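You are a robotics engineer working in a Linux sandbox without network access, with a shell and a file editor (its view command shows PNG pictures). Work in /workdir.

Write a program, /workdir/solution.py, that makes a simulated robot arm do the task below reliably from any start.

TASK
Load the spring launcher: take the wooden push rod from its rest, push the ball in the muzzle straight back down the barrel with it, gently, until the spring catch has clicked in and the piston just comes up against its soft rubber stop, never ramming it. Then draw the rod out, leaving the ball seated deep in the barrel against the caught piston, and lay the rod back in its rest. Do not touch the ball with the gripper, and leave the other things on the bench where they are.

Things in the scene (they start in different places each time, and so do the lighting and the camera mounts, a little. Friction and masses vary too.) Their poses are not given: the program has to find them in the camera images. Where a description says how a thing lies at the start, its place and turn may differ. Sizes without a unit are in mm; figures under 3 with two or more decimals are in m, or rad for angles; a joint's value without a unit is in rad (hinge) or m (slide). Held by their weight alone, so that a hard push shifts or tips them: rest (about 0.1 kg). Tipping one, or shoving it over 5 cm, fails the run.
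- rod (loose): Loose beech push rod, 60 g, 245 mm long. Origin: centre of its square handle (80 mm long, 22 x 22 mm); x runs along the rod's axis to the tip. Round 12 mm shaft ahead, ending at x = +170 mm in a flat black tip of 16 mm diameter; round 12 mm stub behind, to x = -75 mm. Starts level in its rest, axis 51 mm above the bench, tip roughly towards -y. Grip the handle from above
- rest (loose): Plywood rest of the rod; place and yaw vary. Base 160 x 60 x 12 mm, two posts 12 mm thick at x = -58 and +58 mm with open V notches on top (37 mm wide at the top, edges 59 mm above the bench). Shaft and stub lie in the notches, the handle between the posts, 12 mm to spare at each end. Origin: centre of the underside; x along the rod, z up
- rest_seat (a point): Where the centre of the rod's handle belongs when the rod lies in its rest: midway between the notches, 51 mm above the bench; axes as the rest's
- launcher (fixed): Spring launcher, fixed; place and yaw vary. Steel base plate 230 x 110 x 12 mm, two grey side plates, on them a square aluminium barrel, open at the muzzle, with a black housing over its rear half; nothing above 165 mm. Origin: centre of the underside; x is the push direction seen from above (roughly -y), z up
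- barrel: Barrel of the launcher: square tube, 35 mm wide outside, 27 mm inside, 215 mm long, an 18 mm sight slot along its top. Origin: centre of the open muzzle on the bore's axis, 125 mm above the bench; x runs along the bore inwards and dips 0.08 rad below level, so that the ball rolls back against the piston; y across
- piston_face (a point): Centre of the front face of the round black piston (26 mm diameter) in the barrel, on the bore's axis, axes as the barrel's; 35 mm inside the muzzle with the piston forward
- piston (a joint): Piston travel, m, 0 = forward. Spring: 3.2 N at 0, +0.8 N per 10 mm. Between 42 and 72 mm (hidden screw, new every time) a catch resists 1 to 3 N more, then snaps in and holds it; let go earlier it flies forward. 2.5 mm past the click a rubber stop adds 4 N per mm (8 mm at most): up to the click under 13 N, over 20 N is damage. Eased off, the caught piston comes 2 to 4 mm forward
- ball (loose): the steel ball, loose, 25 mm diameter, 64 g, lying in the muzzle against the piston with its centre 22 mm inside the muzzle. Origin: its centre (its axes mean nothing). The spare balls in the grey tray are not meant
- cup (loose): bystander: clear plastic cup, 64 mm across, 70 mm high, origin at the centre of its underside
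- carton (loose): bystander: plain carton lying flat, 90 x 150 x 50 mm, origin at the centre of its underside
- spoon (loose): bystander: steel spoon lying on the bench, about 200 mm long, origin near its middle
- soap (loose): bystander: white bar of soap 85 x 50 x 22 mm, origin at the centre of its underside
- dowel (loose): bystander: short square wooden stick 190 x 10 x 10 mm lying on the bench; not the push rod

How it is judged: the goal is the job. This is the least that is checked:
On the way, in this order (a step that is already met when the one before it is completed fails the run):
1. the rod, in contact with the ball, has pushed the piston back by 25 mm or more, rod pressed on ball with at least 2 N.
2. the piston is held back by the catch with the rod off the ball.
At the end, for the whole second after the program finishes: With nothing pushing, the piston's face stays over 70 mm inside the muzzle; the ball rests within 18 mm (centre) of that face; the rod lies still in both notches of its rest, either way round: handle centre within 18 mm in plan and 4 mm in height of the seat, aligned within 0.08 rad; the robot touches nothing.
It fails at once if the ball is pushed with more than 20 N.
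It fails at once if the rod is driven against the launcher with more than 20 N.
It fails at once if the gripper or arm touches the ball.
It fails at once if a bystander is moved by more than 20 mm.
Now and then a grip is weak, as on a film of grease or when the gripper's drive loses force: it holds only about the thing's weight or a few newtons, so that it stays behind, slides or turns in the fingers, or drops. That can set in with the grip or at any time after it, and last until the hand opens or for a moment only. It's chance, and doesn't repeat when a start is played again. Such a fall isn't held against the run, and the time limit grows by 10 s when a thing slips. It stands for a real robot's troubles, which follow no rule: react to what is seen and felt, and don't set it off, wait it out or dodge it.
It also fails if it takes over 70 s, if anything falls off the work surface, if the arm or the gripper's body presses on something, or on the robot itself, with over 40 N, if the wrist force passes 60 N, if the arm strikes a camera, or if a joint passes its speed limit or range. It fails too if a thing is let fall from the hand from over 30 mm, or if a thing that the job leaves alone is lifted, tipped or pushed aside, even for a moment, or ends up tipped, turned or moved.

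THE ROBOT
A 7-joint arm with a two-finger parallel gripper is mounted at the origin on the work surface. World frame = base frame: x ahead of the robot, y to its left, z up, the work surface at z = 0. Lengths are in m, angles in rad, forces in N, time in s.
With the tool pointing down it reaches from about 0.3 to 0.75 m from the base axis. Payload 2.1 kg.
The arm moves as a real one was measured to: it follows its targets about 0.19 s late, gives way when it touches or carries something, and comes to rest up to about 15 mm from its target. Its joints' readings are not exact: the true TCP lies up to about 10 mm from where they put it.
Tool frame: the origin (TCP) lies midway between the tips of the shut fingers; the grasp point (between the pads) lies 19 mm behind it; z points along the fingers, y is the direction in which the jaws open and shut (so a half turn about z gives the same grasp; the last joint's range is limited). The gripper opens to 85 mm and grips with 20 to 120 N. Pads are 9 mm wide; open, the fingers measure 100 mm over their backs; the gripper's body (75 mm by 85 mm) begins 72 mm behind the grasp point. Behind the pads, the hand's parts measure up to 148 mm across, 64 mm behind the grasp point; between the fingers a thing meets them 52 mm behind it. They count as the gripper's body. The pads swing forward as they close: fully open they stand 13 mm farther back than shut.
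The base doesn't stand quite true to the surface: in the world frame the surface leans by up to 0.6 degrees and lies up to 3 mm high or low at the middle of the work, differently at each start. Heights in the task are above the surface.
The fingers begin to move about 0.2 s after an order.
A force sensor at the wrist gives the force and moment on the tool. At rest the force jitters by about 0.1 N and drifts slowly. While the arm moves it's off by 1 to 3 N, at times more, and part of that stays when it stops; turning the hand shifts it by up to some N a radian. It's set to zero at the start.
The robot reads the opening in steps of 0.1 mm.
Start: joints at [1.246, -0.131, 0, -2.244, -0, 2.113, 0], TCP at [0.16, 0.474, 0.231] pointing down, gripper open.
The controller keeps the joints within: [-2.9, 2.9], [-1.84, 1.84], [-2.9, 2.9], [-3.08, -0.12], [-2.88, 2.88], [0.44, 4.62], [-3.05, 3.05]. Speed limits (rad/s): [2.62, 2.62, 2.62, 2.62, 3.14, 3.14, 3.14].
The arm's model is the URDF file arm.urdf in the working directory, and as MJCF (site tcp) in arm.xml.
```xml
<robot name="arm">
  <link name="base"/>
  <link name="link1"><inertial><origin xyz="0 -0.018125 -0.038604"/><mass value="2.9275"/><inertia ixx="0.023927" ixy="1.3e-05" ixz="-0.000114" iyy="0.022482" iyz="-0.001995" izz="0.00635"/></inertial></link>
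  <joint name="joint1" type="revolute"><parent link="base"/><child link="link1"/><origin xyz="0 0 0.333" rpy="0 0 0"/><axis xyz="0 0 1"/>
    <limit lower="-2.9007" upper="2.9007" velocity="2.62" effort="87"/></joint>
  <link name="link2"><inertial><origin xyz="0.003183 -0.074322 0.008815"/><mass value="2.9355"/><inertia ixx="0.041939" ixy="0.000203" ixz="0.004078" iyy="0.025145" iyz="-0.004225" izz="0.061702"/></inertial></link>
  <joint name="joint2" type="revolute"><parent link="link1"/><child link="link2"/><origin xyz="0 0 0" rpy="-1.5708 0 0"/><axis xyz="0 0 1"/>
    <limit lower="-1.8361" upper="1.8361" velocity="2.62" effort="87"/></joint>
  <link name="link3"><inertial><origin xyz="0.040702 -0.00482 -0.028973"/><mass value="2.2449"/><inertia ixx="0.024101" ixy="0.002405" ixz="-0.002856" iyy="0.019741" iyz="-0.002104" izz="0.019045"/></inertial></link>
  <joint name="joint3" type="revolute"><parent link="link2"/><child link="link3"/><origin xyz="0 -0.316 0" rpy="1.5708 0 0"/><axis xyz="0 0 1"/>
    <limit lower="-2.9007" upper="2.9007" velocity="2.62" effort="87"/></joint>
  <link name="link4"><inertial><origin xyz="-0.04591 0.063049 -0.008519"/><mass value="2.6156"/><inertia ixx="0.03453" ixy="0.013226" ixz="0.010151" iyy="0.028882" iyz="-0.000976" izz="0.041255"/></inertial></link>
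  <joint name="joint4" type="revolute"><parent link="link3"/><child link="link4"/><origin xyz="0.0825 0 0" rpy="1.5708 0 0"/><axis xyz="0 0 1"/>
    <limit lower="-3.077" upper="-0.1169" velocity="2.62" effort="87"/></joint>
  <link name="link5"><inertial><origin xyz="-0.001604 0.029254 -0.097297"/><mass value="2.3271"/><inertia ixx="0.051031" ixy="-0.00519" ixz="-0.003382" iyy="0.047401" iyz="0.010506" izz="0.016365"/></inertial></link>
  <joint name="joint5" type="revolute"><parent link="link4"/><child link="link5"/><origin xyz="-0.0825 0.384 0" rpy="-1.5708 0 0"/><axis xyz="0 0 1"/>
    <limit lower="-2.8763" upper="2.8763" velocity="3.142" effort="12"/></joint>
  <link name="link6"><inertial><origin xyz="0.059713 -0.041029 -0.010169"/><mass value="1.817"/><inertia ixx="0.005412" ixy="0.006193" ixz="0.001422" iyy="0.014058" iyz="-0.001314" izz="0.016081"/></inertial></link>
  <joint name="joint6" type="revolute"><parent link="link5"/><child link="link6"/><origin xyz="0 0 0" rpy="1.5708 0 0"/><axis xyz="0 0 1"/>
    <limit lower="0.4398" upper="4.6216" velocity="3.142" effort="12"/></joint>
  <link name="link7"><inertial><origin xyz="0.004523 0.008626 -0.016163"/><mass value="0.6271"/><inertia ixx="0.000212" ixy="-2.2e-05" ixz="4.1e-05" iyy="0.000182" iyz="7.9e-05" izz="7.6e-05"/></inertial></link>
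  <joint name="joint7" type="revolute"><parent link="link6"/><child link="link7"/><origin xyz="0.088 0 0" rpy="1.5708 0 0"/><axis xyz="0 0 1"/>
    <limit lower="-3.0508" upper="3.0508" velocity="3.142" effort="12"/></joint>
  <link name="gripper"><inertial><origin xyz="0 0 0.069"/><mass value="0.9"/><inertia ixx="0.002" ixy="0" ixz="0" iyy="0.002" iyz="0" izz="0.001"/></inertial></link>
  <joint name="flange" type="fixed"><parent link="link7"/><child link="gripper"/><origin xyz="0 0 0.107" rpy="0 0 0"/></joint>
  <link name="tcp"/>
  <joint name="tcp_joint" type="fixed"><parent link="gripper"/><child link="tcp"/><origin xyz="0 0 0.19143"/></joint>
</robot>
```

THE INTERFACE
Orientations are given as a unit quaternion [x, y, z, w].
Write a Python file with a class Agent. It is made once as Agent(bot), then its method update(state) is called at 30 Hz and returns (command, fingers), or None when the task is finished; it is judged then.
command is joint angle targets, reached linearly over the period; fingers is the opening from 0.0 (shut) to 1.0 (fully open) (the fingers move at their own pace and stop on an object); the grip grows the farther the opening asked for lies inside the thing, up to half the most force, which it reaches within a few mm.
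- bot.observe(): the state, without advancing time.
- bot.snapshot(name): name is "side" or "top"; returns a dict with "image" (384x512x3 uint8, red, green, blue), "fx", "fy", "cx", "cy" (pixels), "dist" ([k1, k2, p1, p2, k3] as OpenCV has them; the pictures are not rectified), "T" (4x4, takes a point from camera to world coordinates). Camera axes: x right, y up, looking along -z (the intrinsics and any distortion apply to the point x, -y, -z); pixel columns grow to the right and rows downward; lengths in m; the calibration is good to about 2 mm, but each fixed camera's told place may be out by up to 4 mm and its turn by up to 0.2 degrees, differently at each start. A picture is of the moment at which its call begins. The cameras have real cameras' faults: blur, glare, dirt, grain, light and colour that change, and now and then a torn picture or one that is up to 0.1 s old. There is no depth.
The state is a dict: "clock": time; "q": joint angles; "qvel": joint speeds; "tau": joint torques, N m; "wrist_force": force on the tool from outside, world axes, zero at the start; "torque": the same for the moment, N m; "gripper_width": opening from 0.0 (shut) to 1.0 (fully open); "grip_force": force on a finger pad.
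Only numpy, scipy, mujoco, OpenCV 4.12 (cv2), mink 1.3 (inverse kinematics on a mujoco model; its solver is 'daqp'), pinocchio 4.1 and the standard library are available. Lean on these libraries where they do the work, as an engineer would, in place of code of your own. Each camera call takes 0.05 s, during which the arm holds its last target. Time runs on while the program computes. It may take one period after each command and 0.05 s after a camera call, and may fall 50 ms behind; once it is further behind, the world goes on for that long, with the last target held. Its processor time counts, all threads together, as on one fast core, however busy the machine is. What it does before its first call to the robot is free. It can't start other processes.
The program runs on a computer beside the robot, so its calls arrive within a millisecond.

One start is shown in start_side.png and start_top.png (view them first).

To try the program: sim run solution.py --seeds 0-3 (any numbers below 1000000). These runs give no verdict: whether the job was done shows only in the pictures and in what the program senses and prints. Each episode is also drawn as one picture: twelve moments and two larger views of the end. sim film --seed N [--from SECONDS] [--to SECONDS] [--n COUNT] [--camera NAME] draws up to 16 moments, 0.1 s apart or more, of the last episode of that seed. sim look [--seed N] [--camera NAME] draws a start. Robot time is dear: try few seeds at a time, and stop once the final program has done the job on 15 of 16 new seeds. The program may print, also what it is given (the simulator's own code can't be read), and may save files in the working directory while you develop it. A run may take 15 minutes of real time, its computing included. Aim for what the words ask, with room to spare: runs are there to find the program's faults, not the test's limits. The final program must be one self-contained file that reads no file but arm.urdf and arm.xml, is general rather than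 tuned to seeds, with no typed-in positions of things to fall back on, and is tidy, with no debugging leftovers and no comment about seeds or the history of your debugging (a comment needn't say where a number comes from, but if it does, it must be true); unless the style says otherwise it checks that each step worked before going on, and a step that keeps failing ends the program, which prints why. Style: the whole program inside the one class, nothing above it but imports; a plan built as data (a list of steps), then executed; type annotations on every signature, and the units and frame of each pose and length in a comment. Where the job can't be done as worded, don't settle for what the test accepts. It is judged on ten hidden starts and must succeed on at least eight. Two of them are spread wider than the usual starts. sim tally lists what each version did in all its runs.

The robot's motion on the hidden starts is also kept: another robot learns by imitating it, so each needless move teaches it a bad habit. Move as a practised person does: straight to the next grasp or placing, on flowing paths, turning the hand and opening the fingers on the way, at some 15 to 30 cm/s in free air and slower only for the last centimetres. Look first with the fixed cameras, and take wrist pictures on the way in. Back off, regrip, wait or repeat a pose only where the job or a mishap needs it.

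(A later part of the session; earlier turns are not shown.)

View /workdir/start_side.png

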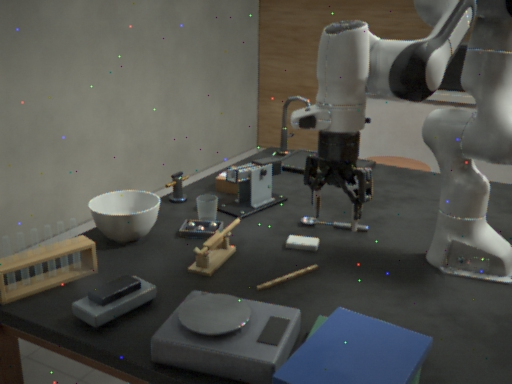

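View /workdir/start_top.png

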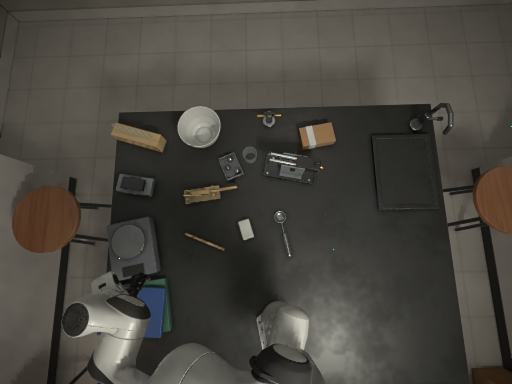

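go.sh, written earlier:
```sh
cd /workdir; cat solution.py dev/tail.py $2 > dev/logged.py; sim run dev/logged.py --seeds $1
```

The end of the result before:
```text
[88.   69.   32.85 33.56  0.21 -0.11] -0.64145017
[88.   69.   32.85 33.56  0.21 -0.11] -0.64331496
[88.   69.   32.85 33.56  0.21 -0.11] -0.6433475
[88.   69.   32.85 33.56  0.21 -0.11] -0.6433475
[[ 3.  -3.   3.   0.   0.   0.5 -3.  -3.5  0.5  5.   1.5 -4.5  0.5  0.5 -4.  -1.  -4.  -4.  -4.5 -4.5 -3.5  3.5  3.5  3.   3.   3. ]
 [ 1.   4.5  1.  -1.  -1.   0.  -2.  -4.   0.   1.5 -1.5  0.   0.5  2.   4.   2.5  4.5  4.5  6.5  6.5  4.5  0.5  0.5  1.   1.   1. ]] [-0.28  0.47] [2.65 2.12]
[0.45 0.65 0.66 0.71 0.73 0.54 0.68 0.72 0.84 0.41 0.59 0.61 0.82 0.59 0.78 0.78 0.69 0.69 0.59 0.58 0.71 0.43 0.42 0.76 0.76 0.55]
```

```bash
cd /workdir; cat > solution.py <<'E'
import itertools
from collections import Counter, deque
from types import SimpleNamespace
from typing import Any, Callable, Generator, Optional, Sequence

import cv2
import mink
import mujoco
import numpy as np
from scipy.spatial.transform import Rotation


class Agent:
    """Loads the spring launcher with the push rod and lays the rod back in its rest.

    Units are m, rad, N and s unless a comment says mm or px. "World" is the base frame as the top
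    camera sees it. A pose is a 4x4 matrix, in the world unless it is named a_in_b; a vector is the
    same as [x, y, z, yaw, pitch, roll]. The hand frame lies at the grasp point, with x towards the
    held rod's tip, y across the jaws and z up the fingers. The things' frames are the task's.
    """

    Task = Generator[None, None, Any]  # yields once per control period; a step returns a fault or None
    Shape = list[tuple[np.ndarray, np.ndarray]]  # convex patches (corners in m, outward normal), far ones first
    View = SimpleNamespace  # a picture, its calibration and the hand's pose when it was taken

    # The arm's drive: springs and dampers on the joints and on the flange, working against dry friction.
    TICK = 1 / 30  # s, control period
    LEAD = 0.1  # s from a command to its effect
    JOINT_STIFFNESS = np.array([40.0, 30, 50, 25, 35, 25, 10])  # N m/rad
    JOINT_DAMPING = np.array([6, 7.5, 7, 6, 3.7, 2.5, 1.3])  # N m s/rad
    FLANGE_STIFFNESS = np.repeat([400.0, 15.0], 3)  # N/m, N m/rad
    FLANGE_DAMPING = np.repeat([34.0, 1.9], 3)  # N s/m, N m s/rad
    JOINT_FRICTION = np.array([0.72, 1.0, 0.7, 0.83, 0.87, 0.6, 0.39])  # N m
    JOINT_BIAS = np.array([0, -0.97, 0, 0.54, 0.04, 0.04, 0])  # N m of weight that the drive leaves uncarried

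    STROKE = 0.085  # m between the fully open fingers
    OPEN = 0.058  # m between the fingers around the handle
    GRIP_X = 0.012  # m along the rod from the handle's centre to the grasp point
    LEAN = 0.2  # rad that the hand leans back from the tip, which leaves the shaft in the cameras' sight
    TIP = np.array([0.170, 0, 0, 1])  # m, rod frame
    BALL_DEPTH = 0.0095  # m from the muzzle to the front of the ball, barrel x
    STANDOFF = 0.02  # m from the tip to the muzzle while lining up, barrel x
    PRELOAD, SPRING_RATE = 3.2, 80.0  # N, N/m
    STOP_FORCE = 3.8  # N above the spring's force: more than the catch gives, 1 mm into the rubber stop
    NUDGES = ((0, 0), (0, 0.004), (0, -0.004), (0.004, 0), (-0.004, 0))  # m, barrel y and z, after hits on the rim
    TRIES = 4  # the same fault this often ends the program

    # Outlines seen from above: (height in m, bright rectangles as x0, x1, y0, y1 in mm in the thing's frame).
    REST_OUTLINE = ((0.012, ((-80, 80, -30, 30),)), (0.051, ((85, 160, -6, 6),)))
    ROD_OUTLINE = ((0.015, ((-75, -40, -6, 6), (-40, 40, -11, 11), (40, 160, -6, 6))),)
    LAUNCHER_OUTLINE = (
        (0.138, ((-89, 17, 9, 17.5), (-89, 17, -17.5, -9), (-40, 60, 24, 27), (-40, 60, -27, -24))),
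        (0.015, ((-101, -89, -46, -34), (89, 101, -46, -34), (-40, 60, -43, -30))))
    START_YAWS = -np.pi / 2 + np.arange(-0.77, 0.8, 0.07)  # rad, world: roughly towards -y
    ON_BENCH = (0.02, 0.02, 0, 0.2, 0, 0)  # spread of a vector that may only slide and turn on the bench
    FINE = 4  # drawn dots per pixel

    def __init__(self, bot: Any) -> None:
        cv2.setNumThreads(1)
        self.bot = bot
        self.model = mujoco.MjModel.from_xml_path("arm.xml")
        self.data = mujoco.MjData(self.model)
        self.ik = mink.Configuration(self.model)
        self.reach_task = mink.FrameTask("tcp", "site", 1.0, 1.0)
        self.elbow_task = mink.PostureTask(self.model, [0, 0, 0.05, 0, 0, 0, 0])
        self.elbow_task.set_target(np.zeros(7))

        self.barrel_in_launcher = self.pose([-0.095, 0, 0.125, 0, 0.08, 0])
        self.seat_in_rest = self.pose([0, 0, 0.051, 0, 0, 0])
        self.tool_in_hand = self.pose([0, 0, -0.019, 0, np.pi, 0])
        self.rod_in_hand = np.eye(4)
        self.rod_shape, self.rest_shape = self.build_rod(), self.build_rest()
        self.launcher_shape = self.build_launcher()
        self.rod = self.rest = self.launcher = self.barrel = None  # poses, once seen
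        self.hand_shift = np.zeros(3)  # m, world: from where the joints put the hand to where it is seen
        self.side_shift = np.zeros(2)  # px that bring the side camera into agreement with the top one

        self.strokes = []  # moves under way: (start in s, duration in s, change of the hand's vector)
        self.trail = deque(maxlen=12)  # (time, wanted joint angles)
        self.forces = deque(maxlen=10)  # latest wrist forces, N, world
        self.integral = np.zeros(7)  # N m
        self.load = np.zeros(3)  # N, world: what the rod's tip is expected to press with
        self.fingers = self.OPEN
        self.holding = self.loaded = False
        self.faults = Counter()
        self.chore = iter(())  # picture work done alongside the motion
        self.program = self.execute()

    def update(self, state: dict) -> Optional[tuple[np.ndarray, float]]:
        self.state, self.now = state, state["clock"]
        self.hand = self.hand_at(state["q"])
        self.width = state["gripper_width"] * self.STROKE
        self.forces.append(state["wrist_force"])
        if not self.trail:
            self.home = self.goal = self.vector(self.hand)
            self.ik.update(state["q"])
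            self.trail.append((self.now, self.ik.q))
        next(self.chore, None)
        if next(self.program, "finished") == "finished":
            return None
        return self.servo(), self.fingers / self.STROKE

    # ------------------------------------------------------------------ the plan

    def plan(self, fault: Optional[str]) -> list[Callable[[], Task]]:
        """The steps that finish the job from the start, or from the given fault."""
        take = [self.reach, self.grasp]
        load = [] if self.loaded else [self.carry, self.line_up, self.push, self.ease_off]
        put_back = [self.bring_back, self.set_down, self.release, self.confirm]
        regrip = [self.bring_back, self.set_down, self.release, self.find_rod, *take]
        return {
            None: [self.survey, *take, *load, *put_back],
            "scene not recognised": [self.survey, *take, *load, *put_back],
            "rod not found": [self.find_rod, *take, *load, *put_back],
            "rod not in the fingers": [self.release, self.find_rod, *take, *load, *put_back],
            "rod not seated": [self.find_rod, *take, *put_back],
            "rod slipped": [self.back_out, self.inspect_grip, *regrip, *load, *put_back],
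            "rod held askew": [*regrip, *load, *put_back],
            "rod met the rest early": [self.raise_rod, self.inspect_grip, *(regrip + load if load else []), *put_back],
            "tip hit the rim": [self.back_out, *load[1:], *put_back],
            "catch did not hold": [*load[2:], *put_back],
        }[fault]

    def execute(self) -> Task:
        steps = self.plan(None)
        while steps:
            step = steps.pop(0)
            fault = yield from self.watch_grip(step())
            if fault:
                self.halt()
                self.faults[fault] += 1
                print(f"{self.now:.1f} s, {step.__name__}: {fault}")
                if self.faults[fault] >= self.TRIES:
                    print(f"Giving up: {fault}, {self.TRIES} times.")
                    return
                steps = self.plan(fault)
        print(f"{self.now:.1f} s: the launcher is loaded and the rod is back in its rest.")

    def watch_grip(self, task: Task) -> Task:
        """Runs a step, and breaks it off if the fingers close on nothing."""
        while not (self.holding and self.width < 0.007):
            try:
                next(task)
            except StopIteration as end:
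                return end.value
            yield
        return "rod not in the fingers"

    # ------------------------------------------------------------------ the steps

    def survey(self) -> Task:
        """Finds the rod in its rest; the launcher is worked out while the arm sets off."""
        self.first_view = top = self.look("top", 3)
        shape = self.rest_shape + self.moved(self.rod_shape, self.seat_in_rest)
        self.rest = self.finish(self.locate(top, 1.5 * top.image[..., 0] - top.image[..., 2], self.REST_OUTLINE, shape))
        if self.rest is None:
            yield
            return "scene not recognised"
        self.rod = self.rest @ self.seat_in_rest
        self.chore = self.find_launcher(top, self.look("side", 1), shape)
        yield

    def find_launcher(self, top: View, side: View, rest_shape: Shape) -> Task:
        self.launcher = yield from self.locate(top, top.image.mean(2), self.LAUNCHER_OUTLINE, self.launcher_shape)
        if self.launcher is not None:
            self.barrel = self.launcher @ self.barrel_in_launcher
        yield from self.calibrate_side(side, rest_shape, self.rest)

    def reach(self) -> Task:
        """Brings the open fingers down around the handle, checking the wrist's true place on the way."""
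        self.fingers = self.OPEN
        self.rod_in_hand = np.linalg.inv(self.pose([self.GRIP_X, 0, 0, 0, -self.LEAN, 0]))
        self.travel(self.hand_for(self.rod), np.zeros(3), np.array([0, 0, -0.09]))
        yield from self.arrive(0.55)
        self.calibrate_hand(self.look("top", 1))
        yield from self.arrive(0.15)
        if self.barrel is None:
            return "scene not recognised"

    def grasp(self) -> Task:
        self.fingers = 0.0
        deadline = self.now + 1.2
        while self.now < deadline and (self.width > 0.03 or self.state["grip_force"] < 15):
            yield
        self.holding = True
        if not 0.017 < self.width < 0.033:
            return "rod not in the fingers"
        yield from self.wait(0.05)

    def carry(self) -> Task:
        """Lifts the rod and brings its tip before the muzzle, along the bore."""
        target = self.before_muzzle()
        self.travel(target, np.array([0, 0, max(target[2] - self.goal[2], 0)]), 0.03 * self.barrel[:3, 0])
        yield from self.arrive(0.25)

    def line_up(self) -> Task:
        """Measures the rod against the barrel in both cameras and steers its tip onto the bore's axis."""
        before = self.rod_in_hand
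        seen = yield from self.inspect_grip()
        change = self.vector(np.linalg.inv(before) @ self.rod_in_hand)
        print('change', change.round(4))
        if seen or abs(change[4]) > 0.15 or self.rod_in_hand[0, 3] < -0.03:
            return "rod held askew"
        step = self.before_muzzle() - self.goal
        self.glide(step, 0.5 + 15 * np.linalg.norm(step[:3]))
        yield from self.arrive(0.6)

    def push(self) -> Task:
        """Presses the ball in until the force rises clear above the spring's: the rubber stop."""
        axis = self.barrel[:3, 0]
        if self.depth() < 0:
            self.zero, self.touch = np.mean(self.forces, 0), None
        surplus, drag = deque(maxlen=8), []
        while True:
            force = self.felt()
            pressing = -force @ axis
            if self.touch is None and pressing > 1.8:
                self.touch = self.depth()
                print('touch', self.touch)
            travel = 0.0 if self.touch is None else self.depth() - self.touch
            if self.touch is not None:
                spring = self.PRELOAD + self.SPRING_RATE * travel
                self.load = axis * np.clip(pressing, 0, spring)
                surplus.append(pressing - spring)
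                if 0.004 < travel < 0.02:
                    drag.append(surplus[-1])
                usual = np.clip(np.median(drag), -0.8, 1.5) if drag else 0.0
                if surplus[-1] - usual > self.STOP_FORCE:
                    print('stop', travel, pressing, usual)
                    self.stop_depth = self.depth()
                    return None if travel > 0.03 else "tip hit the rim"
                if travel > 0.006 and np.mean(surplus) - max(usual, 0) < -1.3:
                    return "rod slipped"
            if self.width < 0.016 or travel > 0.085 or (self.touch is None and self.depth() > self.BALL_DEPTH + 0.014):
                return "rod slipped"
            across = force + pressing * axis
            give = 0.003 * across * max(0.0, 1 - 1.5 / (np.linalg.norm(across) + 1e-9))  # m/s away from a wall
            speed = 0.028 if travel < 0.03 else 0.018
            self.glide(np.r_[(speed * axis + give) * self.TICK, 0, 0, 0], 0.25)
            yield

    def ease_off(self) -> Task:
        """Backs off the piston; if the catch holds, the spring does not follow."""
        axis = self.barrel[:3, 0]
        self.halt()
        self.glide(np.r_[-axis * 0.006, 0, 0, 0], 0.3)
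        self.glide(np.r_[-axis * 0.025, 0, 0, 0], 1.2)
        while self.depth() > self.stop_depth - 0.012 and self.strokes:
            self.load = 0.9 * self.load
            yield
        self.load = np.zeros(3)
        print('eased', -self.felt() @ axis)
        if -self.felt() @ axis > 3.5:
            return "catch did not hold"
        self.loaded = True

    def back_out(self) -> Task:
        """Draws the rod back to the muzzle, slowly enough for the ball to follow the piston."""
        distance = max(self.depth() + self.STANDOFF, 0)
        self.glide(np.r_[-self.barrel[:3, 0] * distance, 0, 0, 0], 0.7 + distance / 0.05)
        while self.strokes:
            self.load = 0.95 * self.load
            yield
        self.load = np.zeros(3)

    def inspect_grip(self) -> Task:
        """Measures how the rod lies in the fingers."""
        top, side = self.look("top", 2), self.look("side", 2)
        yield from self.calibrate_side(side, self.launcher_shape, self.launcher)
        pivot = self.pose([self.GRIP_X, 0, 0, 0, 0, 0])
        guess = top.hand @ self.rod_in_hand @ pivot
        rod = yield from self.measure_rod([top, side], guess, pivot, (0.004, 0.005, 0.003, 0.006, 0.01, 0))
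        if rod is None:
            rod = yield from self.measure_rod([top, side], guess, pivot, (0.025, 0.005, 0.008, 0.006, 0.5, 0))
        if rod is None:
            return "rod held askew"
        self.rod_in_hand = np.linalg.inv(top.hand) @ rod

    def bring_back(self) -> Task:
        """Draws the rod out of the barrel, if it is in, and carries it over the notches."""
        x, _, z, _, pitch, roll = self.vector(self.rod_in_hand)
        leave = np.array([0, 0, max(0.125 - self.goal[2], 0)])
        tip = np.linalg.inv(self.barrel) @ self.pose(self.goal) @ self.rod_in_hand @ self.TIP
        if np.abs(tip[1:3]).max() < 0.04 and tip[0] > -0.04:
            leave = -self.barrel[:3, 0] * (tip[0] + 0.045)
        self.rod_in_hand = self.pose([x, 0, z, 0, pitch, roll])
        self.travel(self.hand_for(self.rest @ self.seat_in_rest) - [0, 0, 0.002, 0, 0, 0], leave, np.array([0, 0, -0.075]))
        yield from self.arrive(0.75)

    def set_down(self) -> Task:
        touched = yield from self.lower()
        print('down', touched, self.hand[2, 3] - self.goal[2])
        self.halt()

    def raise_rod(self) -> Task:
        self.glide(np.array([0, 0, 0.03, 0, 0, 0]), 0.6)
        yield from self.arrive(0)

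    def release(self) -> Task:
        self.holding, self.fingers, self.load = False, self.OPEN, np.zeros(3)
        deadline = self.now + 1.2
        while self.width < 0.04 and self.now < deadline:
            yield
        self.glide(np.array([0, 0, 0.09, 0, 0, 0]), 0.9)
        yield from self.arrive(0.1)

    def confirm(self) -> Task:
        seat = self.rest @ self.seat_in_rest
        rod = yield from self.measure_rod([self.look("top", 1), self.look("side", 1)], seat, np.eye(4), (0.008, 0.005, 0.005, 0.03, 0.03, 0))
        print('seat', None if rod is None else self.vector(np.linalg.inv(seat) @ rod).round(4))

    def find_rod(self) -> Task:
        yield
        return "rod not found"

    # ------------------------------------------------------------------ geometry and touch

    @staticmethod
    def pose(vector: Sequence[float]) -> np.ndarray:
        matrix = np.eye(4)
        matrix[:3, :3], matrix[:3, 3] = Rotation.from_euler("ZYX", vector[3:]).as_matrix(), vector[:3]
        return matrix

    @staticmethod
    def vector(pose: np.ndarray) -> np.ndarray:
        return np.r_[pose[:3, 3], Rotation.from_matrix(pose[:3, :3]).as_euler("ZYX")]

    @staticmethod
    def placed(points: np.ndarray, pose: np.ndarray) -> np.ndarray:
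        return points @ pose[:3, :3].T + pose[:3, 3]

    def link(self, name: str) -> np.ndarray:
        """Pose of one of the arm's links at the joint angles last given to hand_at."""
        pose, body = np.eye(4), self.data.body(name)
        pose[:3, :3], pose[:3, 3] = body.xmat.reshape(3, 3), body.xpos + self.hand_shift
        return pose

    def hand_at(self, q: np.ndarray) -> np.ndarray:
        self.data.qpos[:] = q
        mujoco.mj_kinematics(self.model, self.data)
        tool = self.link("gripper")
        tool[:3, 3] = self.data.site("tcp").xpos + self.hand_shift
        return tool @ np.linalg.inv(self.tool_in_hand)

    def hand_for(self, rod: np.ndarray) -> np.ndarray:
        """The hand's vector that puts the held rod at the given pose."""
        return self.vector(rod @ np.linalg.inv(self.rod_in_hand))

    def before_muzzle(self) -> np.ndarray:
        """The hand's vector that holds the rod along the bore, its tip just outside the muzzle."""
        across, up = self.NUDGES[self.faults["tip hit the rim"]]
        return self.hand_for(self.barrel @ self.pose([-self.STANDOFF - self.TIP[0], across, up, 0, 0, 0]))

    def depth(self) -> float:
        """How far the rod's tip is inside the muzzle, m along barrel x."""
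        return (np.linalg.inv(self.barrel) @ self.hand @ self.rod_in_hand @ self.TIP)[0]

    def felt(self) -> np.ndarray:
        """Force on the hand over the last 0.1 s, less the sensor's latest zero; N, world."""
        return np.mean(list(self.forces)[-3:], 0) - self.zero

    # ------------------------------------------------------------------ motion

    def glide(self, step: np.ndarray, seconds: float, delay: float = 0.0) -> None:
        """Adds a minimum-jerk change of the hand's vector; strokes that overlap blend into one curve."""
        self.strokes.append((self.now + self.LEAD + delay, seconds, step))
        self.goal = self.goal + step

    def travel(self, target: np.ndarray, leave: np.ndarray, enter: np.ndarray) -> None:
        """One flowing move to the hand vector target that begins along leave and ends along enter (m, world)."""
        leave, enter = np.r_[leave, 0, 0, 0], np.r_[enter, 0, 0, 0]
        across = target - self.goal - leave - enter
        first = 0.65 + np.linalg.norm(leave) / 0.25 if leave.any() else 0.0
        main = max(0.6 + np.linalg.norm(across[:3]) / 0.25, np.abs(across[3:]).max() / 0.7)
        last = 0.9 + np.linalg.norm(enter) / 0.15
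        start = first * (0.6 if leave[:2].any() else 0.35)
        if first:
            self.glide(leave, first)
        self.glide(across, main, start)
        self.glide(enter, last, start + main - 0.55 * last)

    def reference(self, time: float) -> np.ndarray:
        """The hand's wanted vector at the given time."""
        vector = self.goal.copy()
        for start, seconds, step in self.strokes:
            u = min(max((time - start) / seconds, 0), 1)
            vector -= step * (1 - u ** 3 * (10 - 15 * u + 6 * u * u))
        return vector

    def halt(self) -> None:
        self.goal, self.strokes = self.reference(self.now + self.LEAD), []

    def wait(self, seconds: float) -> Task:
        end = self.now + seconds
        while self.now < end:
            yield

    def arrive(self, early: float) -> Task:
        """Waits until the motion has only the given seconds left."""
        while any(start + seconds - early > self.now for start, seconds, _ in self.strokes):
            yield

    def lower(self) -> Task:
        """Lets a descent run out; returns True as soon as something pushes back."""
        self.zero = np.mean(self.forces, 0)
        while self.strokes:
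            if self.felt()[2] > 3.0:
                return True
            yield
        return False

    def servo(self) -> np.ndarray:
        """Joint targets, offset so that the drive's springs give the torque that following the reference takes."""
        self.strokes = [stroke for stroke in self.strokes if stroke[0] + stroke[1] > self.now]
        time = self.now + self.LEAD
        shift = np.r_[self.hand_shift, 0, 0, 0]
        tools = [self.pose(self.reference(time + k * self.TICK) - shift) @ self.tool_in_hand for k in (-1, 0, 1)]
        self.reach_task.set_target(mink.SE3.from_matrix(tools[1]))
        for _ in range(2):
            change = mink.solve_ik(self.ik, [self.reach_task, self.elbow_task], 1.0, "daqp", 1e-6)
            self.ik.integrate_inplace(change, 1.0)
        self.trail.append((time, self.ik.q))
        times, angles = zip(*self.trail)
        error = np.array([np.interp(self.now, times, joint) for joint in np.transpose(angles)]) - self.state["q"]

        self.data.qpos[:] = self.ik.q
        mujoco.mj_forward(self.model, self.data)
        tip = tools[1] @ np.linalg.inv(self.tool_in_hand) @ self.rod_in_hand @ self.TIP
        at_tool, at_tip, at_flange = map(self.jacobian, (tools[1][:3, 3], tip[:3], self.data.body("gripper").xpos))
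        at_tool[:, 2] = 0  # the third joint is kept still
        twists = [np.r_[b[:3, 3] - a[:3, 3], Rotation.from_matrix(b[:3, :3] @ a[:3, :3].T).as_rotvec()]
                  for a, b in itertools.pairwise(tools)]
        rates = twists @ np.linalg.pinv(at_tool).T / self.TICK
        speed = rates.mean(0)

        stiffness = np.diag(self.JOINT_STIFFNESS) + at_flange.T * self.FLANGE_STIFFNESS @ at_flange
        damping = np.diag(self.JOINT_DAMPING) + at_flange.T * self.FLANGE_DAMPING @ at_flange
        limit = 0.6 * self.JOINT_FRICTION
        self.integral = np.clip(self.integral + 2.0 * self.TICK * stiffness @ error, -limit, limit)
        torque = np.zeros(7)
        mujoco.mj_mulM(self.model, self.data, torque, (rates[1] - rates[0]) / self.TICK)
        torque += damping @ speed + self.JOINT_BIAS + self.integral + at_tip[:3].T @ self.load
        torque += 0.8 * self.JOINT_FRICTION * np.tanh(speed / 0.01 + error / 0.003)
        return self.ik.q + np.linalg.solve(stiffness, torque) + 0.5 * error

    def jacobian(self, point: np.ndarray) -> np.ndarray:
        """Of a point (m, base frame) that moves with the gripper."""
        jacobian = np.zeros((6, 7))
        mujoco.mj_jac(self.model, self.data, jacobian[:3], jacobian[3:], point, self.model.body("gripper").id)
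        return jacobian

    # ------------------------------------------------------------------ pictures

    @staticmethod
    def finish(task: Task) -> Any:
        """Does a piece of picture work at once instead of spreading it over control periods."""
        while True:
            try:
                next(task)
            except StopIteration as end:
                return end.value

    def look(self, name: str, count: int) -> View:
        """The median of count pictures, with a mask of what the arm leaves in sight."""
        angles, shots = zip(*[(self.bot.observe()["q"], self.bot.snapshot(name)) for _ in range(count)])
        view = SimpleNamespace(**shots[0], hand=self.hand_at(np.mean(angles, 0)), wrist=self.link("link6"))
        images = np.array([shot["image"] for shot in shots], np.float32)
        view.image = images.mean(0) if count < 3 else images.sum(0) - images.max(0) - images.min(0)
        if name == "side":
            view.cx, view.cy = self.side_shift + (view.cx, view.cy)
        view.clear = np.ones(view.image.shape[:2], np.float32)
        palm, cap = self.placed(np.array([[0, 0, 0.1], [0, 0, 0.33]]), view.hand)  # m, hand frame
        wrist, elbow = view.wrist[:3, 3], self.link("link4")[:3, 3]
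        for a, b, radius in ((palm, cap, 0.052), (cap, wrist, 0.06), (wrist, elbow, 0.085)):  # m
            ends = self.project(view, np.array([a, b])).astype(int).tolist()
            cv2.line(view.clear, *ends, 0.0, int(2 * radius * view.fx / np.linalg.norm((a + b) / 2 - view.T[:3, 3])))
        return view

    @staticmethod
    def project(view: View, points: np.ndarray) -> np.ndarray:
        """World points (m) to pixel columns and rows."""
        local = (points - view.T[:3, 3]) @ view.T[:3, :3]
        x, y = -local[..., 0] / local[..., 2], local[..., 1] / local[..., 2]
        k1, k2, p1, p2, k3 = view.dist
        r = x * x + y * y
        radial = 1 + r * (k1 + r * (k2 + r * k3))
        return np.stack([view.cx + view.fx * (x * radial + 2 * p1 * x * y + p2 * (r + 2 * x * x)),
                         view.cy + view.fy * (y * radial + 2 * p2 * x * y + p1 * (r + 2 * y * y))], -1)

    @staticmethod
    def sample(image: np.ndarray, pixels: np.ndarray) -> np.ndarray:
        return cv2.remap(image, pixels.astype(np.float32), None, cv2.INTER_LINEAR, borderMode=cv2.BORDER_REPLICATE)

    @staticmethod
    def detail(image: np.ndarray, blur: float) -> np.ndarray:
        """Keeps the edges and drops grain (finer than blur, px) and shading."""
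        image = cv2.GaussianBlur(image, (0, 0), blur)
        return image - cv2.GaussianBlur(image, (0, 0), 2.0)

    def locate(self, top: View, channel: np.ndarray, outline: tuple, shape: Shape) -> Task:
        """Pose of a thing that stands on the bench, or None."""
        for guess in (yield from self.search(top, channel, outline, self.START_YAWS)):
            pose, match = yield from self.fit([top], shape, guess, self.ON_BENCH, 5)
            print('locate', self.vector(pose).round(4), match)
            if match > 0.65:
                return pose
        return None

    def search(self, top: View, channel: np.ndarray, outline: tuple, yaws: np.ndarray) -> Task:
        """The three poses on the bench at which the outline best matches one channel of the top picture."""
        cell = 0.004  # m
        xs, ys = np.arange(0.15, 0.9, cell), np.arange(-0.6, 0.65, cell)  # m, world: the arm's workspace
        maps = []
        for height, _ in outline:
            grid = np.stack(np.meshgrid(xs, ys, [height], indexing="ij"), -1)[:, :, 0]
            flat = self.detail(self.sample(channel, self.project(top, grid)), 0.3)
            maps.append(flat / np.sqrt(cv2.GaussianBlur(flat * flat, (0, 0), 5) + 0.3 * flat.var()))
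            yield
        a, b = np.mgrid[-45:46, -45:46].astype(np.float32) * cell * 1000  # mm, world axes
        scores = np.zeros((len(yaws), len(xs), len(ys)), np.float32)
        for score, yaw in zip(scores, yaws):
            x, y = np.cos(yaw) * a + np.sin(yaw) * b, np.cos(yaw) * b - np.sin(yaw) * a
            for flat, (_, rectangles) in zip(maps, outline):
                inside = np.max([np.min([x - x0, x1 - x, y - y0, y1 - y], 0) for x0, x1, y0, y1 in rectangles], 0)
                kernel = self.detail(np.clip(inside / 4 + 0.5, 0, 1).astype(np.float32), 0.7)
                score += cv2.filter2D(flat, -1, kernel / np.abs(kernel).sum(), borderType=cv2.BORDER_CONSTANT)
            yield
        found = []
        for _ in range(3):
            k, i, j = np.unravel_index(scores.argmax(), scores.shape)
            found.append(self.pose([xs[i], ys[j], 0, yaws[k], 0, 0]))
            scores[:, max(i - 6, 0):i + 7, max(j - 6, 0):j + 7] = -np.inf
        return found

    def calibrate_hand(self, top: View) -> None:
        """Finds the dark cap on the wrist in the top picture and steers out the joints' error in plan."""
        brightness = np.log(cv2.GaussianBlur(top.image.mean(2), (0, 0), 0.5) + 10)
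        shifts = np.mgrid[-14:15, -14:15, 0:1].reshape(3, -1).T / 1000  # m, world
        turn = np.arange(40) * np.pi / 20
        spokes = np.c_[np.cos(turn), -0.21 * np.cos(turn), np.sin(turn)]
        outside, inside = (  # circles just outside and inside the cap's rim; m, frame of link 6
            self.sample(brightness, self.project(top, self.placed([0.088, 0.069, 0] + radius * spokes, top.wrist)
                                                 + shifts[:, None])) for radius in (0.0347, 0.0317))
        contrast = np.tanh(2 * (outside - inside)).mean(1)
        print('cap', shifts[contrast.argmax()], contrast.max())
        if contrast.max() > 0.2:
            shift = np.r_[shifts[contrast.argmax()], 0, 0, 0]
            self.hand_shift, self.goal = self.hand_shift + shift[:3], self.goal + shift
            self.glide(-shift, 0.5)

    def calibrate_side(self, side: View, shape: Shape, pose: np.ndarray) -> Task:
        """Shifts the side camera's centre so that it shows a known thing where the top camera does."""
        window = self.window(side, shape, pose)
        cover = self.cover(side, shape, pose, window)[1]
        grey = self.detail(side.image.mean(2), 0.6)
        grey = side.clear * grey / np.sqrt(cv2.GaussianBlur(grey * grey, (0, 0), 3) + 4)
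        shifts = np.mgrid[-5:6, -5:6].reshape(2, -1).T  # px
        crops = np.array([grey[v + window[1]:v + window[3], u + window[0]:u + window[2]].ravel() for u, v in shifts])
        overlap = cover.T @ crops.T
        explained = (overlap * np.linalg.solve(cover.T @ cover + 0.02 * np.eye(len(overlap)), overlap)).sum(0)
        yield
        shift = shifts[explained.argmax()]
        side.cx, side.cy = shift + (side.cx, side.cy)
        fitted, match = yield from self.fit([side], shape, pose, (0.01, 0.01, 0.01, 0, 0, 0), 3)
        rest = self.project(side, fitted[:3, 3]) - self.project(side, pose[:3, 3])
        change = rest if match > 0.5 else -shift
        side.cx, side.cy = change + (side.cx, side.cy)
        self.side_shift = self.side_shift + shift + change
        print('side', shift, rest.round(2), self.side_shift.round(2), match)

    def measure_rod(self, views: list[View], guess: np.ndarray, pivot: np.ndarray, spread: Sequence[float]) -> Task:
        """The rod's pose, or None. guess is the expected pose of the frame pivot (given in the rod's frame)."""
        maps = [self.woodiness(view) for view in views]
        random, best = np.random.default_rng(0), np.zeros(6)
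        for scale in (1.5, 0.6, 0.25):
            trials = best + scale * np.array(spread) * random.normal(size=(700, 6)) * random.random((700, 6)) ** 0.5
            trials[0] = best
            axes = Rotation.from_euler("ZYX", trials[:, 3:]).as_matrix()[:, :, 0] @ guess[:3, :3].T
            centres = self.placed(trials[:, :3], guess) - pivot[0, 3] * axes
            scores = np.array([self.rod_score(view, wood, centres, axes) for view, wood in zip(views, maps)])
            choice = (scores.sum(0) - 0.01 * np.square(trials[:, :5] / spread[:5]).sum(1)).argmax()
            best = trials[choice]
            yield
        shape = self.moved(self.rod_shape, np.linalg.inv(pivot))
        fitted, match = yield from self.fit(views, shape, guess, spread, 4, best)
        print('rod', best.round(4), scores[:, choice].round(2), self.vector(np.linalg.inv(guess) @ fitted).round(4), match)
        return fitted @ np.linalg.inv(pivot) if scores[:, choice].sum() > 0.7 else None

    @staticmethod
    def woodiness(view: View) -> np.ndarray:
        """Logarithmic measure of how bright and how orange each pixel is."""
        red, _, blue = cv2.split(cv2.GaussianBlur(view.image, (0, 0), 0.7))
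        bench = np.s_[190:330:4, 150:420:4]  # px; both cameras see mostly the grey bench here
        balance, level = np.median((red[bench] + 1) / (blue[bench] + 1)), np.median(red[bench])
        return np.log(np.maximum(1.25 * red - balance * blue, 0) + 0.1 * level + 2)

    def rod_score(self, view: View, wood: np.ndarray, centres: np.ndarray, axes: np.ndarray) -> np.ndarray:
        """For each trial rod (centre in m and direction, world), how well a wooden ridge runs along it: 0 to 1."""
        along = np.r_[np.linspace(-0.068, 0.155, 18), 0.17, 0.18]  # m, rod x; the last two lie beyond the wood
        flank = np.where(np.abs(along) < 0.045, 0.02, 0.012)  # m from the axis to clear background
        middle = self.project(view, centres[:, None] + along[:, None] * axes[:, None])
        normal = (middle[:, -1] - middle[:, 0])[:, ::-1] * [1, -1]
        normal *= view.fx / np.linalg.norm(centres[0] - view.T[:3, 3]) / np.linalg.norm(normal, axis=1, keepdims=True)
        aside = flank[:, None] * normal[:, None]
        ridge = self.sample(wood, middle) - np.maximum(self.sample(wood, middle + aside), self.sample(wood, middle - aside))
        ridge, clear = np.tanh(np.maximum(ridge, 0) / 0.6), self.sample(view.clear, middle)
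        return (ridge * clear) @ np.where(along < 0.16, 1.0, -1.0) / np.maximum(clear[:, :-2].sum(1), 8)

    def fit(self, views: list[View], shape: Shape, pose: np.ndarray, spread: Sequence[float], rounds: int,
            start: Sequence[float] = (0,) * 6) -> Task:
        """Moves a drawing of the shape onto the pictures (robust Gauss-Newton, each patch in its own best colour).

        spread is the uncertainty of pose as a vector in its own frame, 0 where it is held. Returns the fitted
        pose and the share of the pictures' detail that the drawing explains.
        """
        free = np.flatnonzero(spread)
        steps = np.diag([0.001] * 3 + [0.007] * 3)[free]  # m, rad
        prior = np.diag((steps.sum(1) / np.take(spread, free)) ** 2)
        offset = np.array(start, float)
        windows = [self.window(view, shape, pose @ self.pose(offset)) for view in views]
        for _ in range(rounds):
            curvature, slope, matches = prior.copy(), -prior @ (offset[free] / steps.sum(1)), []
            for view, window in zip(views, windows):
                crop = np.s_[window[1]:window[3], window[0]:window[2]]
                seen = self.detail(view.image[crop], 0.6).reshape(-1, 3)
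                near, cover = self.cover(view, shape, pose @ self.pose(offset), window)
                weight = near = near * view.clear[crop].ravel()
                if near.sum() < 30:
                    continue
                for _ in range(3):
                    weighted = cover.T * weight
                    colours = np.linalg.solve(weighted @ cover + 0.02 * np.eye(len(shape)), weighted @ seen)
                    miss = seen - cover @ colours.astype(np.float32)
                    square = np.square(miss).mean(1)
                    noise = 6 * np.median(square[near > 0]) + 0.01
                    weight = near / (1 + square / noise)
                matches.append(1 - weight @ square / (weight @ np.square(seen).mean(1) + 0.01))
                palette = np.r_[np.zeros((1, 3)), colours].astype(np.float32)
                rates = np.array([self.paint(view, shape, pose @ self.pose(offset + step), window, palette)
                                  - self.paint(view, shape, pose @ self.pose(offset - step), window, palette)
                                  for step in steps]) / 2
                weighted = rates * np.repeat(weight, 3) / (5 * noise)
                curvature += weighted @ rates.T
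                slope += weighted @ miss.ravel()
                yield
            offset += 1.3 * np.linalg.solve(curvature, slope) @ steps
        return pose @ self.pose(offset), max(matches, default=0.0)

    def window(self, view: View, shape: Shape, pose: np.ndarray) -> np.ndarray:
        """Left, top, right and bottom (px) of the part of the picture around the shape."""
        pixels = self.project(view, self.placed(np.concatenate([corners for corners, _ in shape]), pose))
        size = np.array(view.clear.shape[::-1])
        return np.r_[np.clip(pixels.min(0) - 6, 6, size - 16), np.clip(pixels.max(0) + 8, 16, size - 6)].astype(int)

    def draw(self, view: View, shape: Shape, pose: np.ndarray, window: np.ndarray) -> np.ndarray:
        """A finer copy of the window that holds the number of the patch seen at each dot, 0 for none."""
        labels = np.zeros((window[:1:-1] - window[1::-1]) * self.FINE, np.uint8)
        eye = (view.T[:3, 3] - pose[:3, 3]) @ pose[:3, :3]
        pixels = self.project(view, self.placed(np.concatenate([corners for corners, _ in shape]), pose))
        dots = np.round(((pixels - window[:2] + 0.5) * self.FINE - 0.5) * 16).astype(np.int32)
        end = 0
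        for number, (corners, normal) in enumerate(shape, 1):
            end += len(corners)
            if normal @ (eye - corners[0]) >= 0:
                cv2.fillConvexPoly(labels, cv2.convexHull(dots[end - len(corners):end]), number, cv2.LINE_8, 4)
        return labels

    def paint(self, view: View, shape: Shape, pose: np.ndarray, window: np.ndarray, palette: np.ndarray) -> np.ndarray:
        """The detail that the shape would show in the window, flattened."""
        dots = np.take(palette, self.draw(view, shape, pose, window), 0)
        return self.detail(cv2.resize(dots, window[2:] - window[:2], interpolation=cv2.INTER_AREA), 0.8).ravel()

    def cover(self, view: View, shape: Shape, pose: np.ndarray, window: np.ndarray) -> tuple[np.ndarray, np.ndarray]:
        """Which of the window's pixels lie on or next to the shape, and each patch's share in their detail."""
        labels, (width, height), count = self.draw(view, shape, pose, window), window[2:] - window[:2], len(shape) + 1
        rows, columns = np.ogrid[:height * self.FINE, :width * self.FINE]
        cells = (rows // self.FINE * width + columns // self.FINE) * count + labels
        shares = np.bincount(cells.ravel(), minlength=height * width * count).reshape(height, width, count)
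        shares = shares.astype(np.float32) / self.FINE ** 2
        near = cv2.dilate((shares[..., 0] < 1).astype(np.float32), np.ones((5, 5)))
        return near.ravel(), self.detail(shares[..., 1:], 0.8).reshape(height * width, -1)

    # ------------------------------------------------------------------ shapes (mm, in each thing's own frame)

    def moved(self, shape: Shape, pose: np.ndarray) -> Shape:
        return [(self.placed(corners, pose), pose[:3, :3] @ normal) for corners, normal in shape]

    @staticmethod
    def block(xs: Sequence[float], ys: Sequence[float], zs: Sequence[float], faces: str = "-x -y +z") -> Shape:
        """The named faces of a box; by default those of the launcher that the cameras can see."""
        corners = np.array(list(itertools.product(xs, ys, zs))) / 1000
        normals = [float(sign + "1") * np.eye(3)["xyz".index(axis)] for sign, axis in faces.split()]
        return [(corners[np.isclose(corners @ normal, (corners @ normal).max())], normal) for normal in normals]

    @staticmethod
    def cylinder(start: Sequence[float], end: Sequence[float], radius: float) -> Shape:
        across = np.linalg.svd([np.subtract(end, start)])[2][1:]
        turn = np.arange(12) * np.pi / 6
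        ring = radius * np.c_[np.cos(turn), np.sin(turn)] @ across
        return [(np.r_[start + ring, end + ring] / 1000, np.zeros(3))]

    def build_rod(self) -> Shape:
        shape = self.cylinder((160, 0, 0), (170, 0, 0), 8)
        for x in (120, 80, 40):
            shape += self.cylinder((x, 0, 0), (x + 40, 0, 0), 6)
        shape += self.block((-40, 40), (-11, 11), (-11, 11), "-x +x -y +y +z")
        return shape + self.cylinder((-75, 0, 0), (-40, 0, 0), 6)

    def build_rest(self) -> Shape:
        shape = self.block((-80, 80), (-30, 30), (0, 12), "-x +x -y +y +z")
        for x in (58, -58):
            shape += self.block((x - 6, x + 6), (-18, 18), (12, 45), "-x +x -y +y +z")
        return shape

    def build_launcher(self) -> Shape:
        base = self.block((-115, 115), (-55, 55), (0, 12))
        for x, y in itertools.product((-95, 95), (40, -40)):
            base += self.cylinder((x, y, 12), (x, y, 19), 4.7)  # screws
        plates, tube, collar = (-39.1, 58.7), (5, 111), (-2.3, 5)
        far = self.block(plates, (28.2, 42.8), (12, 16.7)) + self.block(plates, (24.3, 28.2), (12, 136))
        near = self.block(plates, (-28.2, -24.3), (12, 136)) + self.block(plates, (-42.8, -28.2), (12, 16.7))
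        knob = self.cylinder((10.6, -28.2, 117.4), (10.6, -36.3, 117.4), 11)
        boxes = (  # barrel frame
            ((111, 209), (-20.8, 20.8), (-22.6, 26)),  # housing
            (collar, (13.5, 20), (-20, 20)), (tube, (-13.5, 13.5), (-17.5, -13.5)),  # far collar, floor
            (tube, (13.5, 17.5), (-17.5, 17.5)), (collar, (-13.5, 13.5), (-20, -13.5)),  # far wall, lower collar
            ((31.5, 43), (-12, 12), (-12, 12)), (tube, (9, 17.5), (13.5, 17.5)),  # piston, far rail
            (tube, (-17.5, -13.5), (-17.5, 17.5)), (tube, (-17.5, -9), (13.5, 17.5)),  # near wall, near rail
            (collar, (-20, -13.5), (-20, 20)))  # near collar
        barrel = [patch for box in boxes for patch in self.block(*box)]
        return base + far + self.moved(barrel, self.barrel_in_launcher) + near + knob
E
cat > dev/probe.py <<'E'

def _probe(s):
    yield from _Base.ease_off(s)
    yield from s.arrive(0)
    B = s.barrel; g0 = s.goal.copy(); res = []
    tipb = lambda: (np.linalg.inv(B) @ s.hand @ s.rod_in_hand @ s.TIP)[:3]
    s.glide(np.r_[-B[:3, 0] * (s.depth() - .012), 0, 0, 0], 1.0); yield from s.arrive(0); g0 = s.goal.copy()
    for d in (B[:3, 1], -B[:3, 1], -B[:3, 2]):
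        yield from s.wait(.35); s.zero = np.mean(s.forces, 0)
        for k in range(70):
            if -s.felt() @ d > 1.6: break
            s.glide(np.r_[d * .008 / 30, 0, 0, 0], .2); yield
        res.append(tipb()); s.halt(); s.glide(g0 - s.goal, .5); yield from s.arrive(0)
    r = np.array(res) * 1e3; half = (r[0, 1] - r[1, 1]) / 2
    s.truth = np.array([(r[0, 1] + r[1, 1]) / 2, r[2, 2] + half])
    print('PROBE half', half.round(1), 'centre y,z', s.truth.round(1))
Agent.ease_off = _probe
E
bash dev/go.sh 1-3 dev/probe.py
```

```text
seed 1: ran (26.65 s, 0.2 s of it while the program computed)
  peaks (forces smoothed over 0.04 s; joint_speed as a share of its limit): {'wrist_N': 13.91, 'joint_speed': 0.26}
  printed:
    locate [ 0.4444  0.2819  0.     -1.5302  0.      0.    ] 0.8794657
    locate [ 0.6053 -0.2398  0.     -1.6224  0.      0.    ] 0.93213147
    side [0 0] [ 0.04 -0.16] [ 0.04 -0.16] 0.7920043
    cap [-0.004  0.005  0.   ] 0.50769156
    side [1 0] [-0.27  0.17] [0.78 0.01] 0.75164276
    rod [ 0.0046 -0.0037 -0.0001 -0.0008 -0.0002  0.    ] [0.3  0.52] [-0.0065 -0.0037  0.0015 -0.0004  0.0155 -0.    ] 0.87106323
    change [-0.0065 -0.0037  0.0017 -0.0004  0.0155  0.    ]
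    touch 0.009081424221715984
    stop 0.06846303233911356 12.761043069956441 -0.033071329318881126
    eased -1.0034992073656044
    PROBE half 6.7 centre y,z [-1.1 -1. ]
    down True 0.0033303626800545993
    rod [ 0.0077 -0.0043  0.0041 -0.0109 -0.0106  0.    ] [0.77 0.66] [ 0.0033 -0.0056  0.0036  0.0039 -0.0019  0.    ] 0.8287524
    seat [ 0.0033 -0.0056  0.0036  0.0039 -0.0019  0.    ]
    25.4 s: the launcher is loaded and the rod is back in its rest.
    log 4
seed 2: ran (9.08 s, 0.07 s of it while the program computed)
  peaks (forces smoothed over 0.04 s; joint_speed as a share of its limit): {'wrist_N': 2.7, 'joint_speed': 0.22}
  printed:
    Traceback (most recent call last):
      File "/workdir/dev/logged.py", line 745, in update
        r = super().update(st)
      File "/workdir/dev/logged.py", line 99, in update
        if next(self.program, "finished") == "finished":
           ~~~~^^^^^^^^^^^^^^^^^^^^^^^^^^
      File "/workdir/dev/logged.py", line 128, in execute
        fault = yield from self.watch_grip(step())
                ^^^^^^^^^^^^^^^^^^^^^^^^^^^^^^^^^^
      File "/workdir/dev/logged.py", line 143, in watch_grip
        next(task)
        ~~~~^^^^^^
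      File "/workdir/dev/logged.py", line 215, in push
        force = self.felt()
      File "/workdir/dev/logged.py", line 360, in felt
        return np.mean(list(self.forces)[-3:], 0) - self.zero
                                                    ^^^^^^^^^
    AttributeError: 'Agent' object has no attribute 'zero'. Did you mean: 'servo'?
    locate [ 0.4653  0.3164  0.     -1.7979  0.      0.    ] 0.8725699
    locate [ 0.5836 -0.2305  0.     -1.834   0.      0.    ] 0.91385967
    side [0 0] [-0.31  0.16] [-0.31  0.16] 0.7323392
    cap [0.003 0.001 0.   ] 0.37906784
    side [-1  1] [ 0.02 -0.21] [-1.29  0.95] 0.84787637
    rod [ 0.0018 -0.0007  0.0001 -0.0019  0.0056  0.    ] [0.21 0.36] [-0.004  -0.0025  0.001   0.001  -0.0047 -0.    ] 0.90932965
    rod [ 0.0294 -0.0007  0.0053  0.0001  0.055   0.    ] [0.19 0.51] [ 0.0334 -0.0019  0.0075 -0.0021  0.051   0.    ] 0.6299358
    change [ 0.0334 -0.0019  0.0081 -0.0021  0.051   0.    ]
    Traceback (most recent call last):
      File "/workdir/dev/logged.py", line 745, in update
        r = super().update(st)
      File "/workdir/dev/logged.py", line 99, in update
        if next(self.program, "finished") == "finished":
           ~~~~^^^^^^^^^^^^^^^^^^^^^^^^^^
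      File "/workdir/dev/logged.py", line 128, in execute
        fault = yield from self.watch_grip(step())
                ^^^^^^^^^^^^^^^^^^^^^^^^^^^^^^^^^^
      File "/workdir/dev/logged.py", line 143, in watch_grip
        next(task)
        ~~~~^^^^^^
      File "/workdir/dev/logged.py", line 215, in push
        force = self.felt()
      File "/workdir/dev/logged.py", line 360, in felt
        return np.mean(list(self.forces)[-3:], 0) - self.zero
                                                    ^^^^^^^^^
    AttributeError: 'Agent' object has no attribute 'zero'. Did you mean: 'servo'?
    
    log 2
seed 3: ran (24.32 s, 0.07 s of it while the program computed)
  peaks (forces smoothed over 0.04 s; joint_speed as a share of its limit): {'wrist_N': 12.63, 'joint_speed': 0.24}
  printed:
    locate [ 0.5093  0.2693  0.     -1.7889  0.      0.    ] 0.88012105
    locate [ 0.4971 -0.1961  0.     -1.6325  0.      0.    ] 0.9003316
    side [0 0] [-0.3   0.25] [-0.3   0.25] 0.67690635
    cap [ 0.    -0.001  0.   ] 0.41244707
    side [0 0] [ 0.37 -0.21] [0.07 0.04] 0.68555707
    rod [ 0.0055 -0.0033  0.0035 -0.0008  0.0147  0.    ] [0.34 0.63] [ 0.0005 -0.0029  0.0013 -0.0015 -0.0185  0.    ] 0.9284771
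    change [ 0.0005 -0.0028  0.001  -0.0015 -0.0185  0.    ]
    touch 0.00687261904314404
    stop 0.05506389968808717 11.350206086566727 -0.16909173112144327
    eased -0.7247659207972559
    PROBE half 7.1 centre y,z [0.5 4.4]
    down True 0.0029627903088949303
    rod [ 0.0045 -0.0037  0.0043 -0.013   0.0185  0.    ] [0.64 0.64] [ 0.0013 -0.0046 -0.0006 -0.0057 -0.0268  0.    ] 0.9401511
    seat [ 0.0013 -0.0046 -0.0006 -0.0057 -0.0268  0.    ]
    23.0 s: the launcher is loaded and the rod is back in its rest.
    log 3
seed 1 drawn, picture: /workdir/pics/film_22_1.png
seed 2 drawn, picture: /workdir/pics/film_22_2.png
seed 3 drawn, picture: /workdir/pics/film_22_3.png
3 run
```

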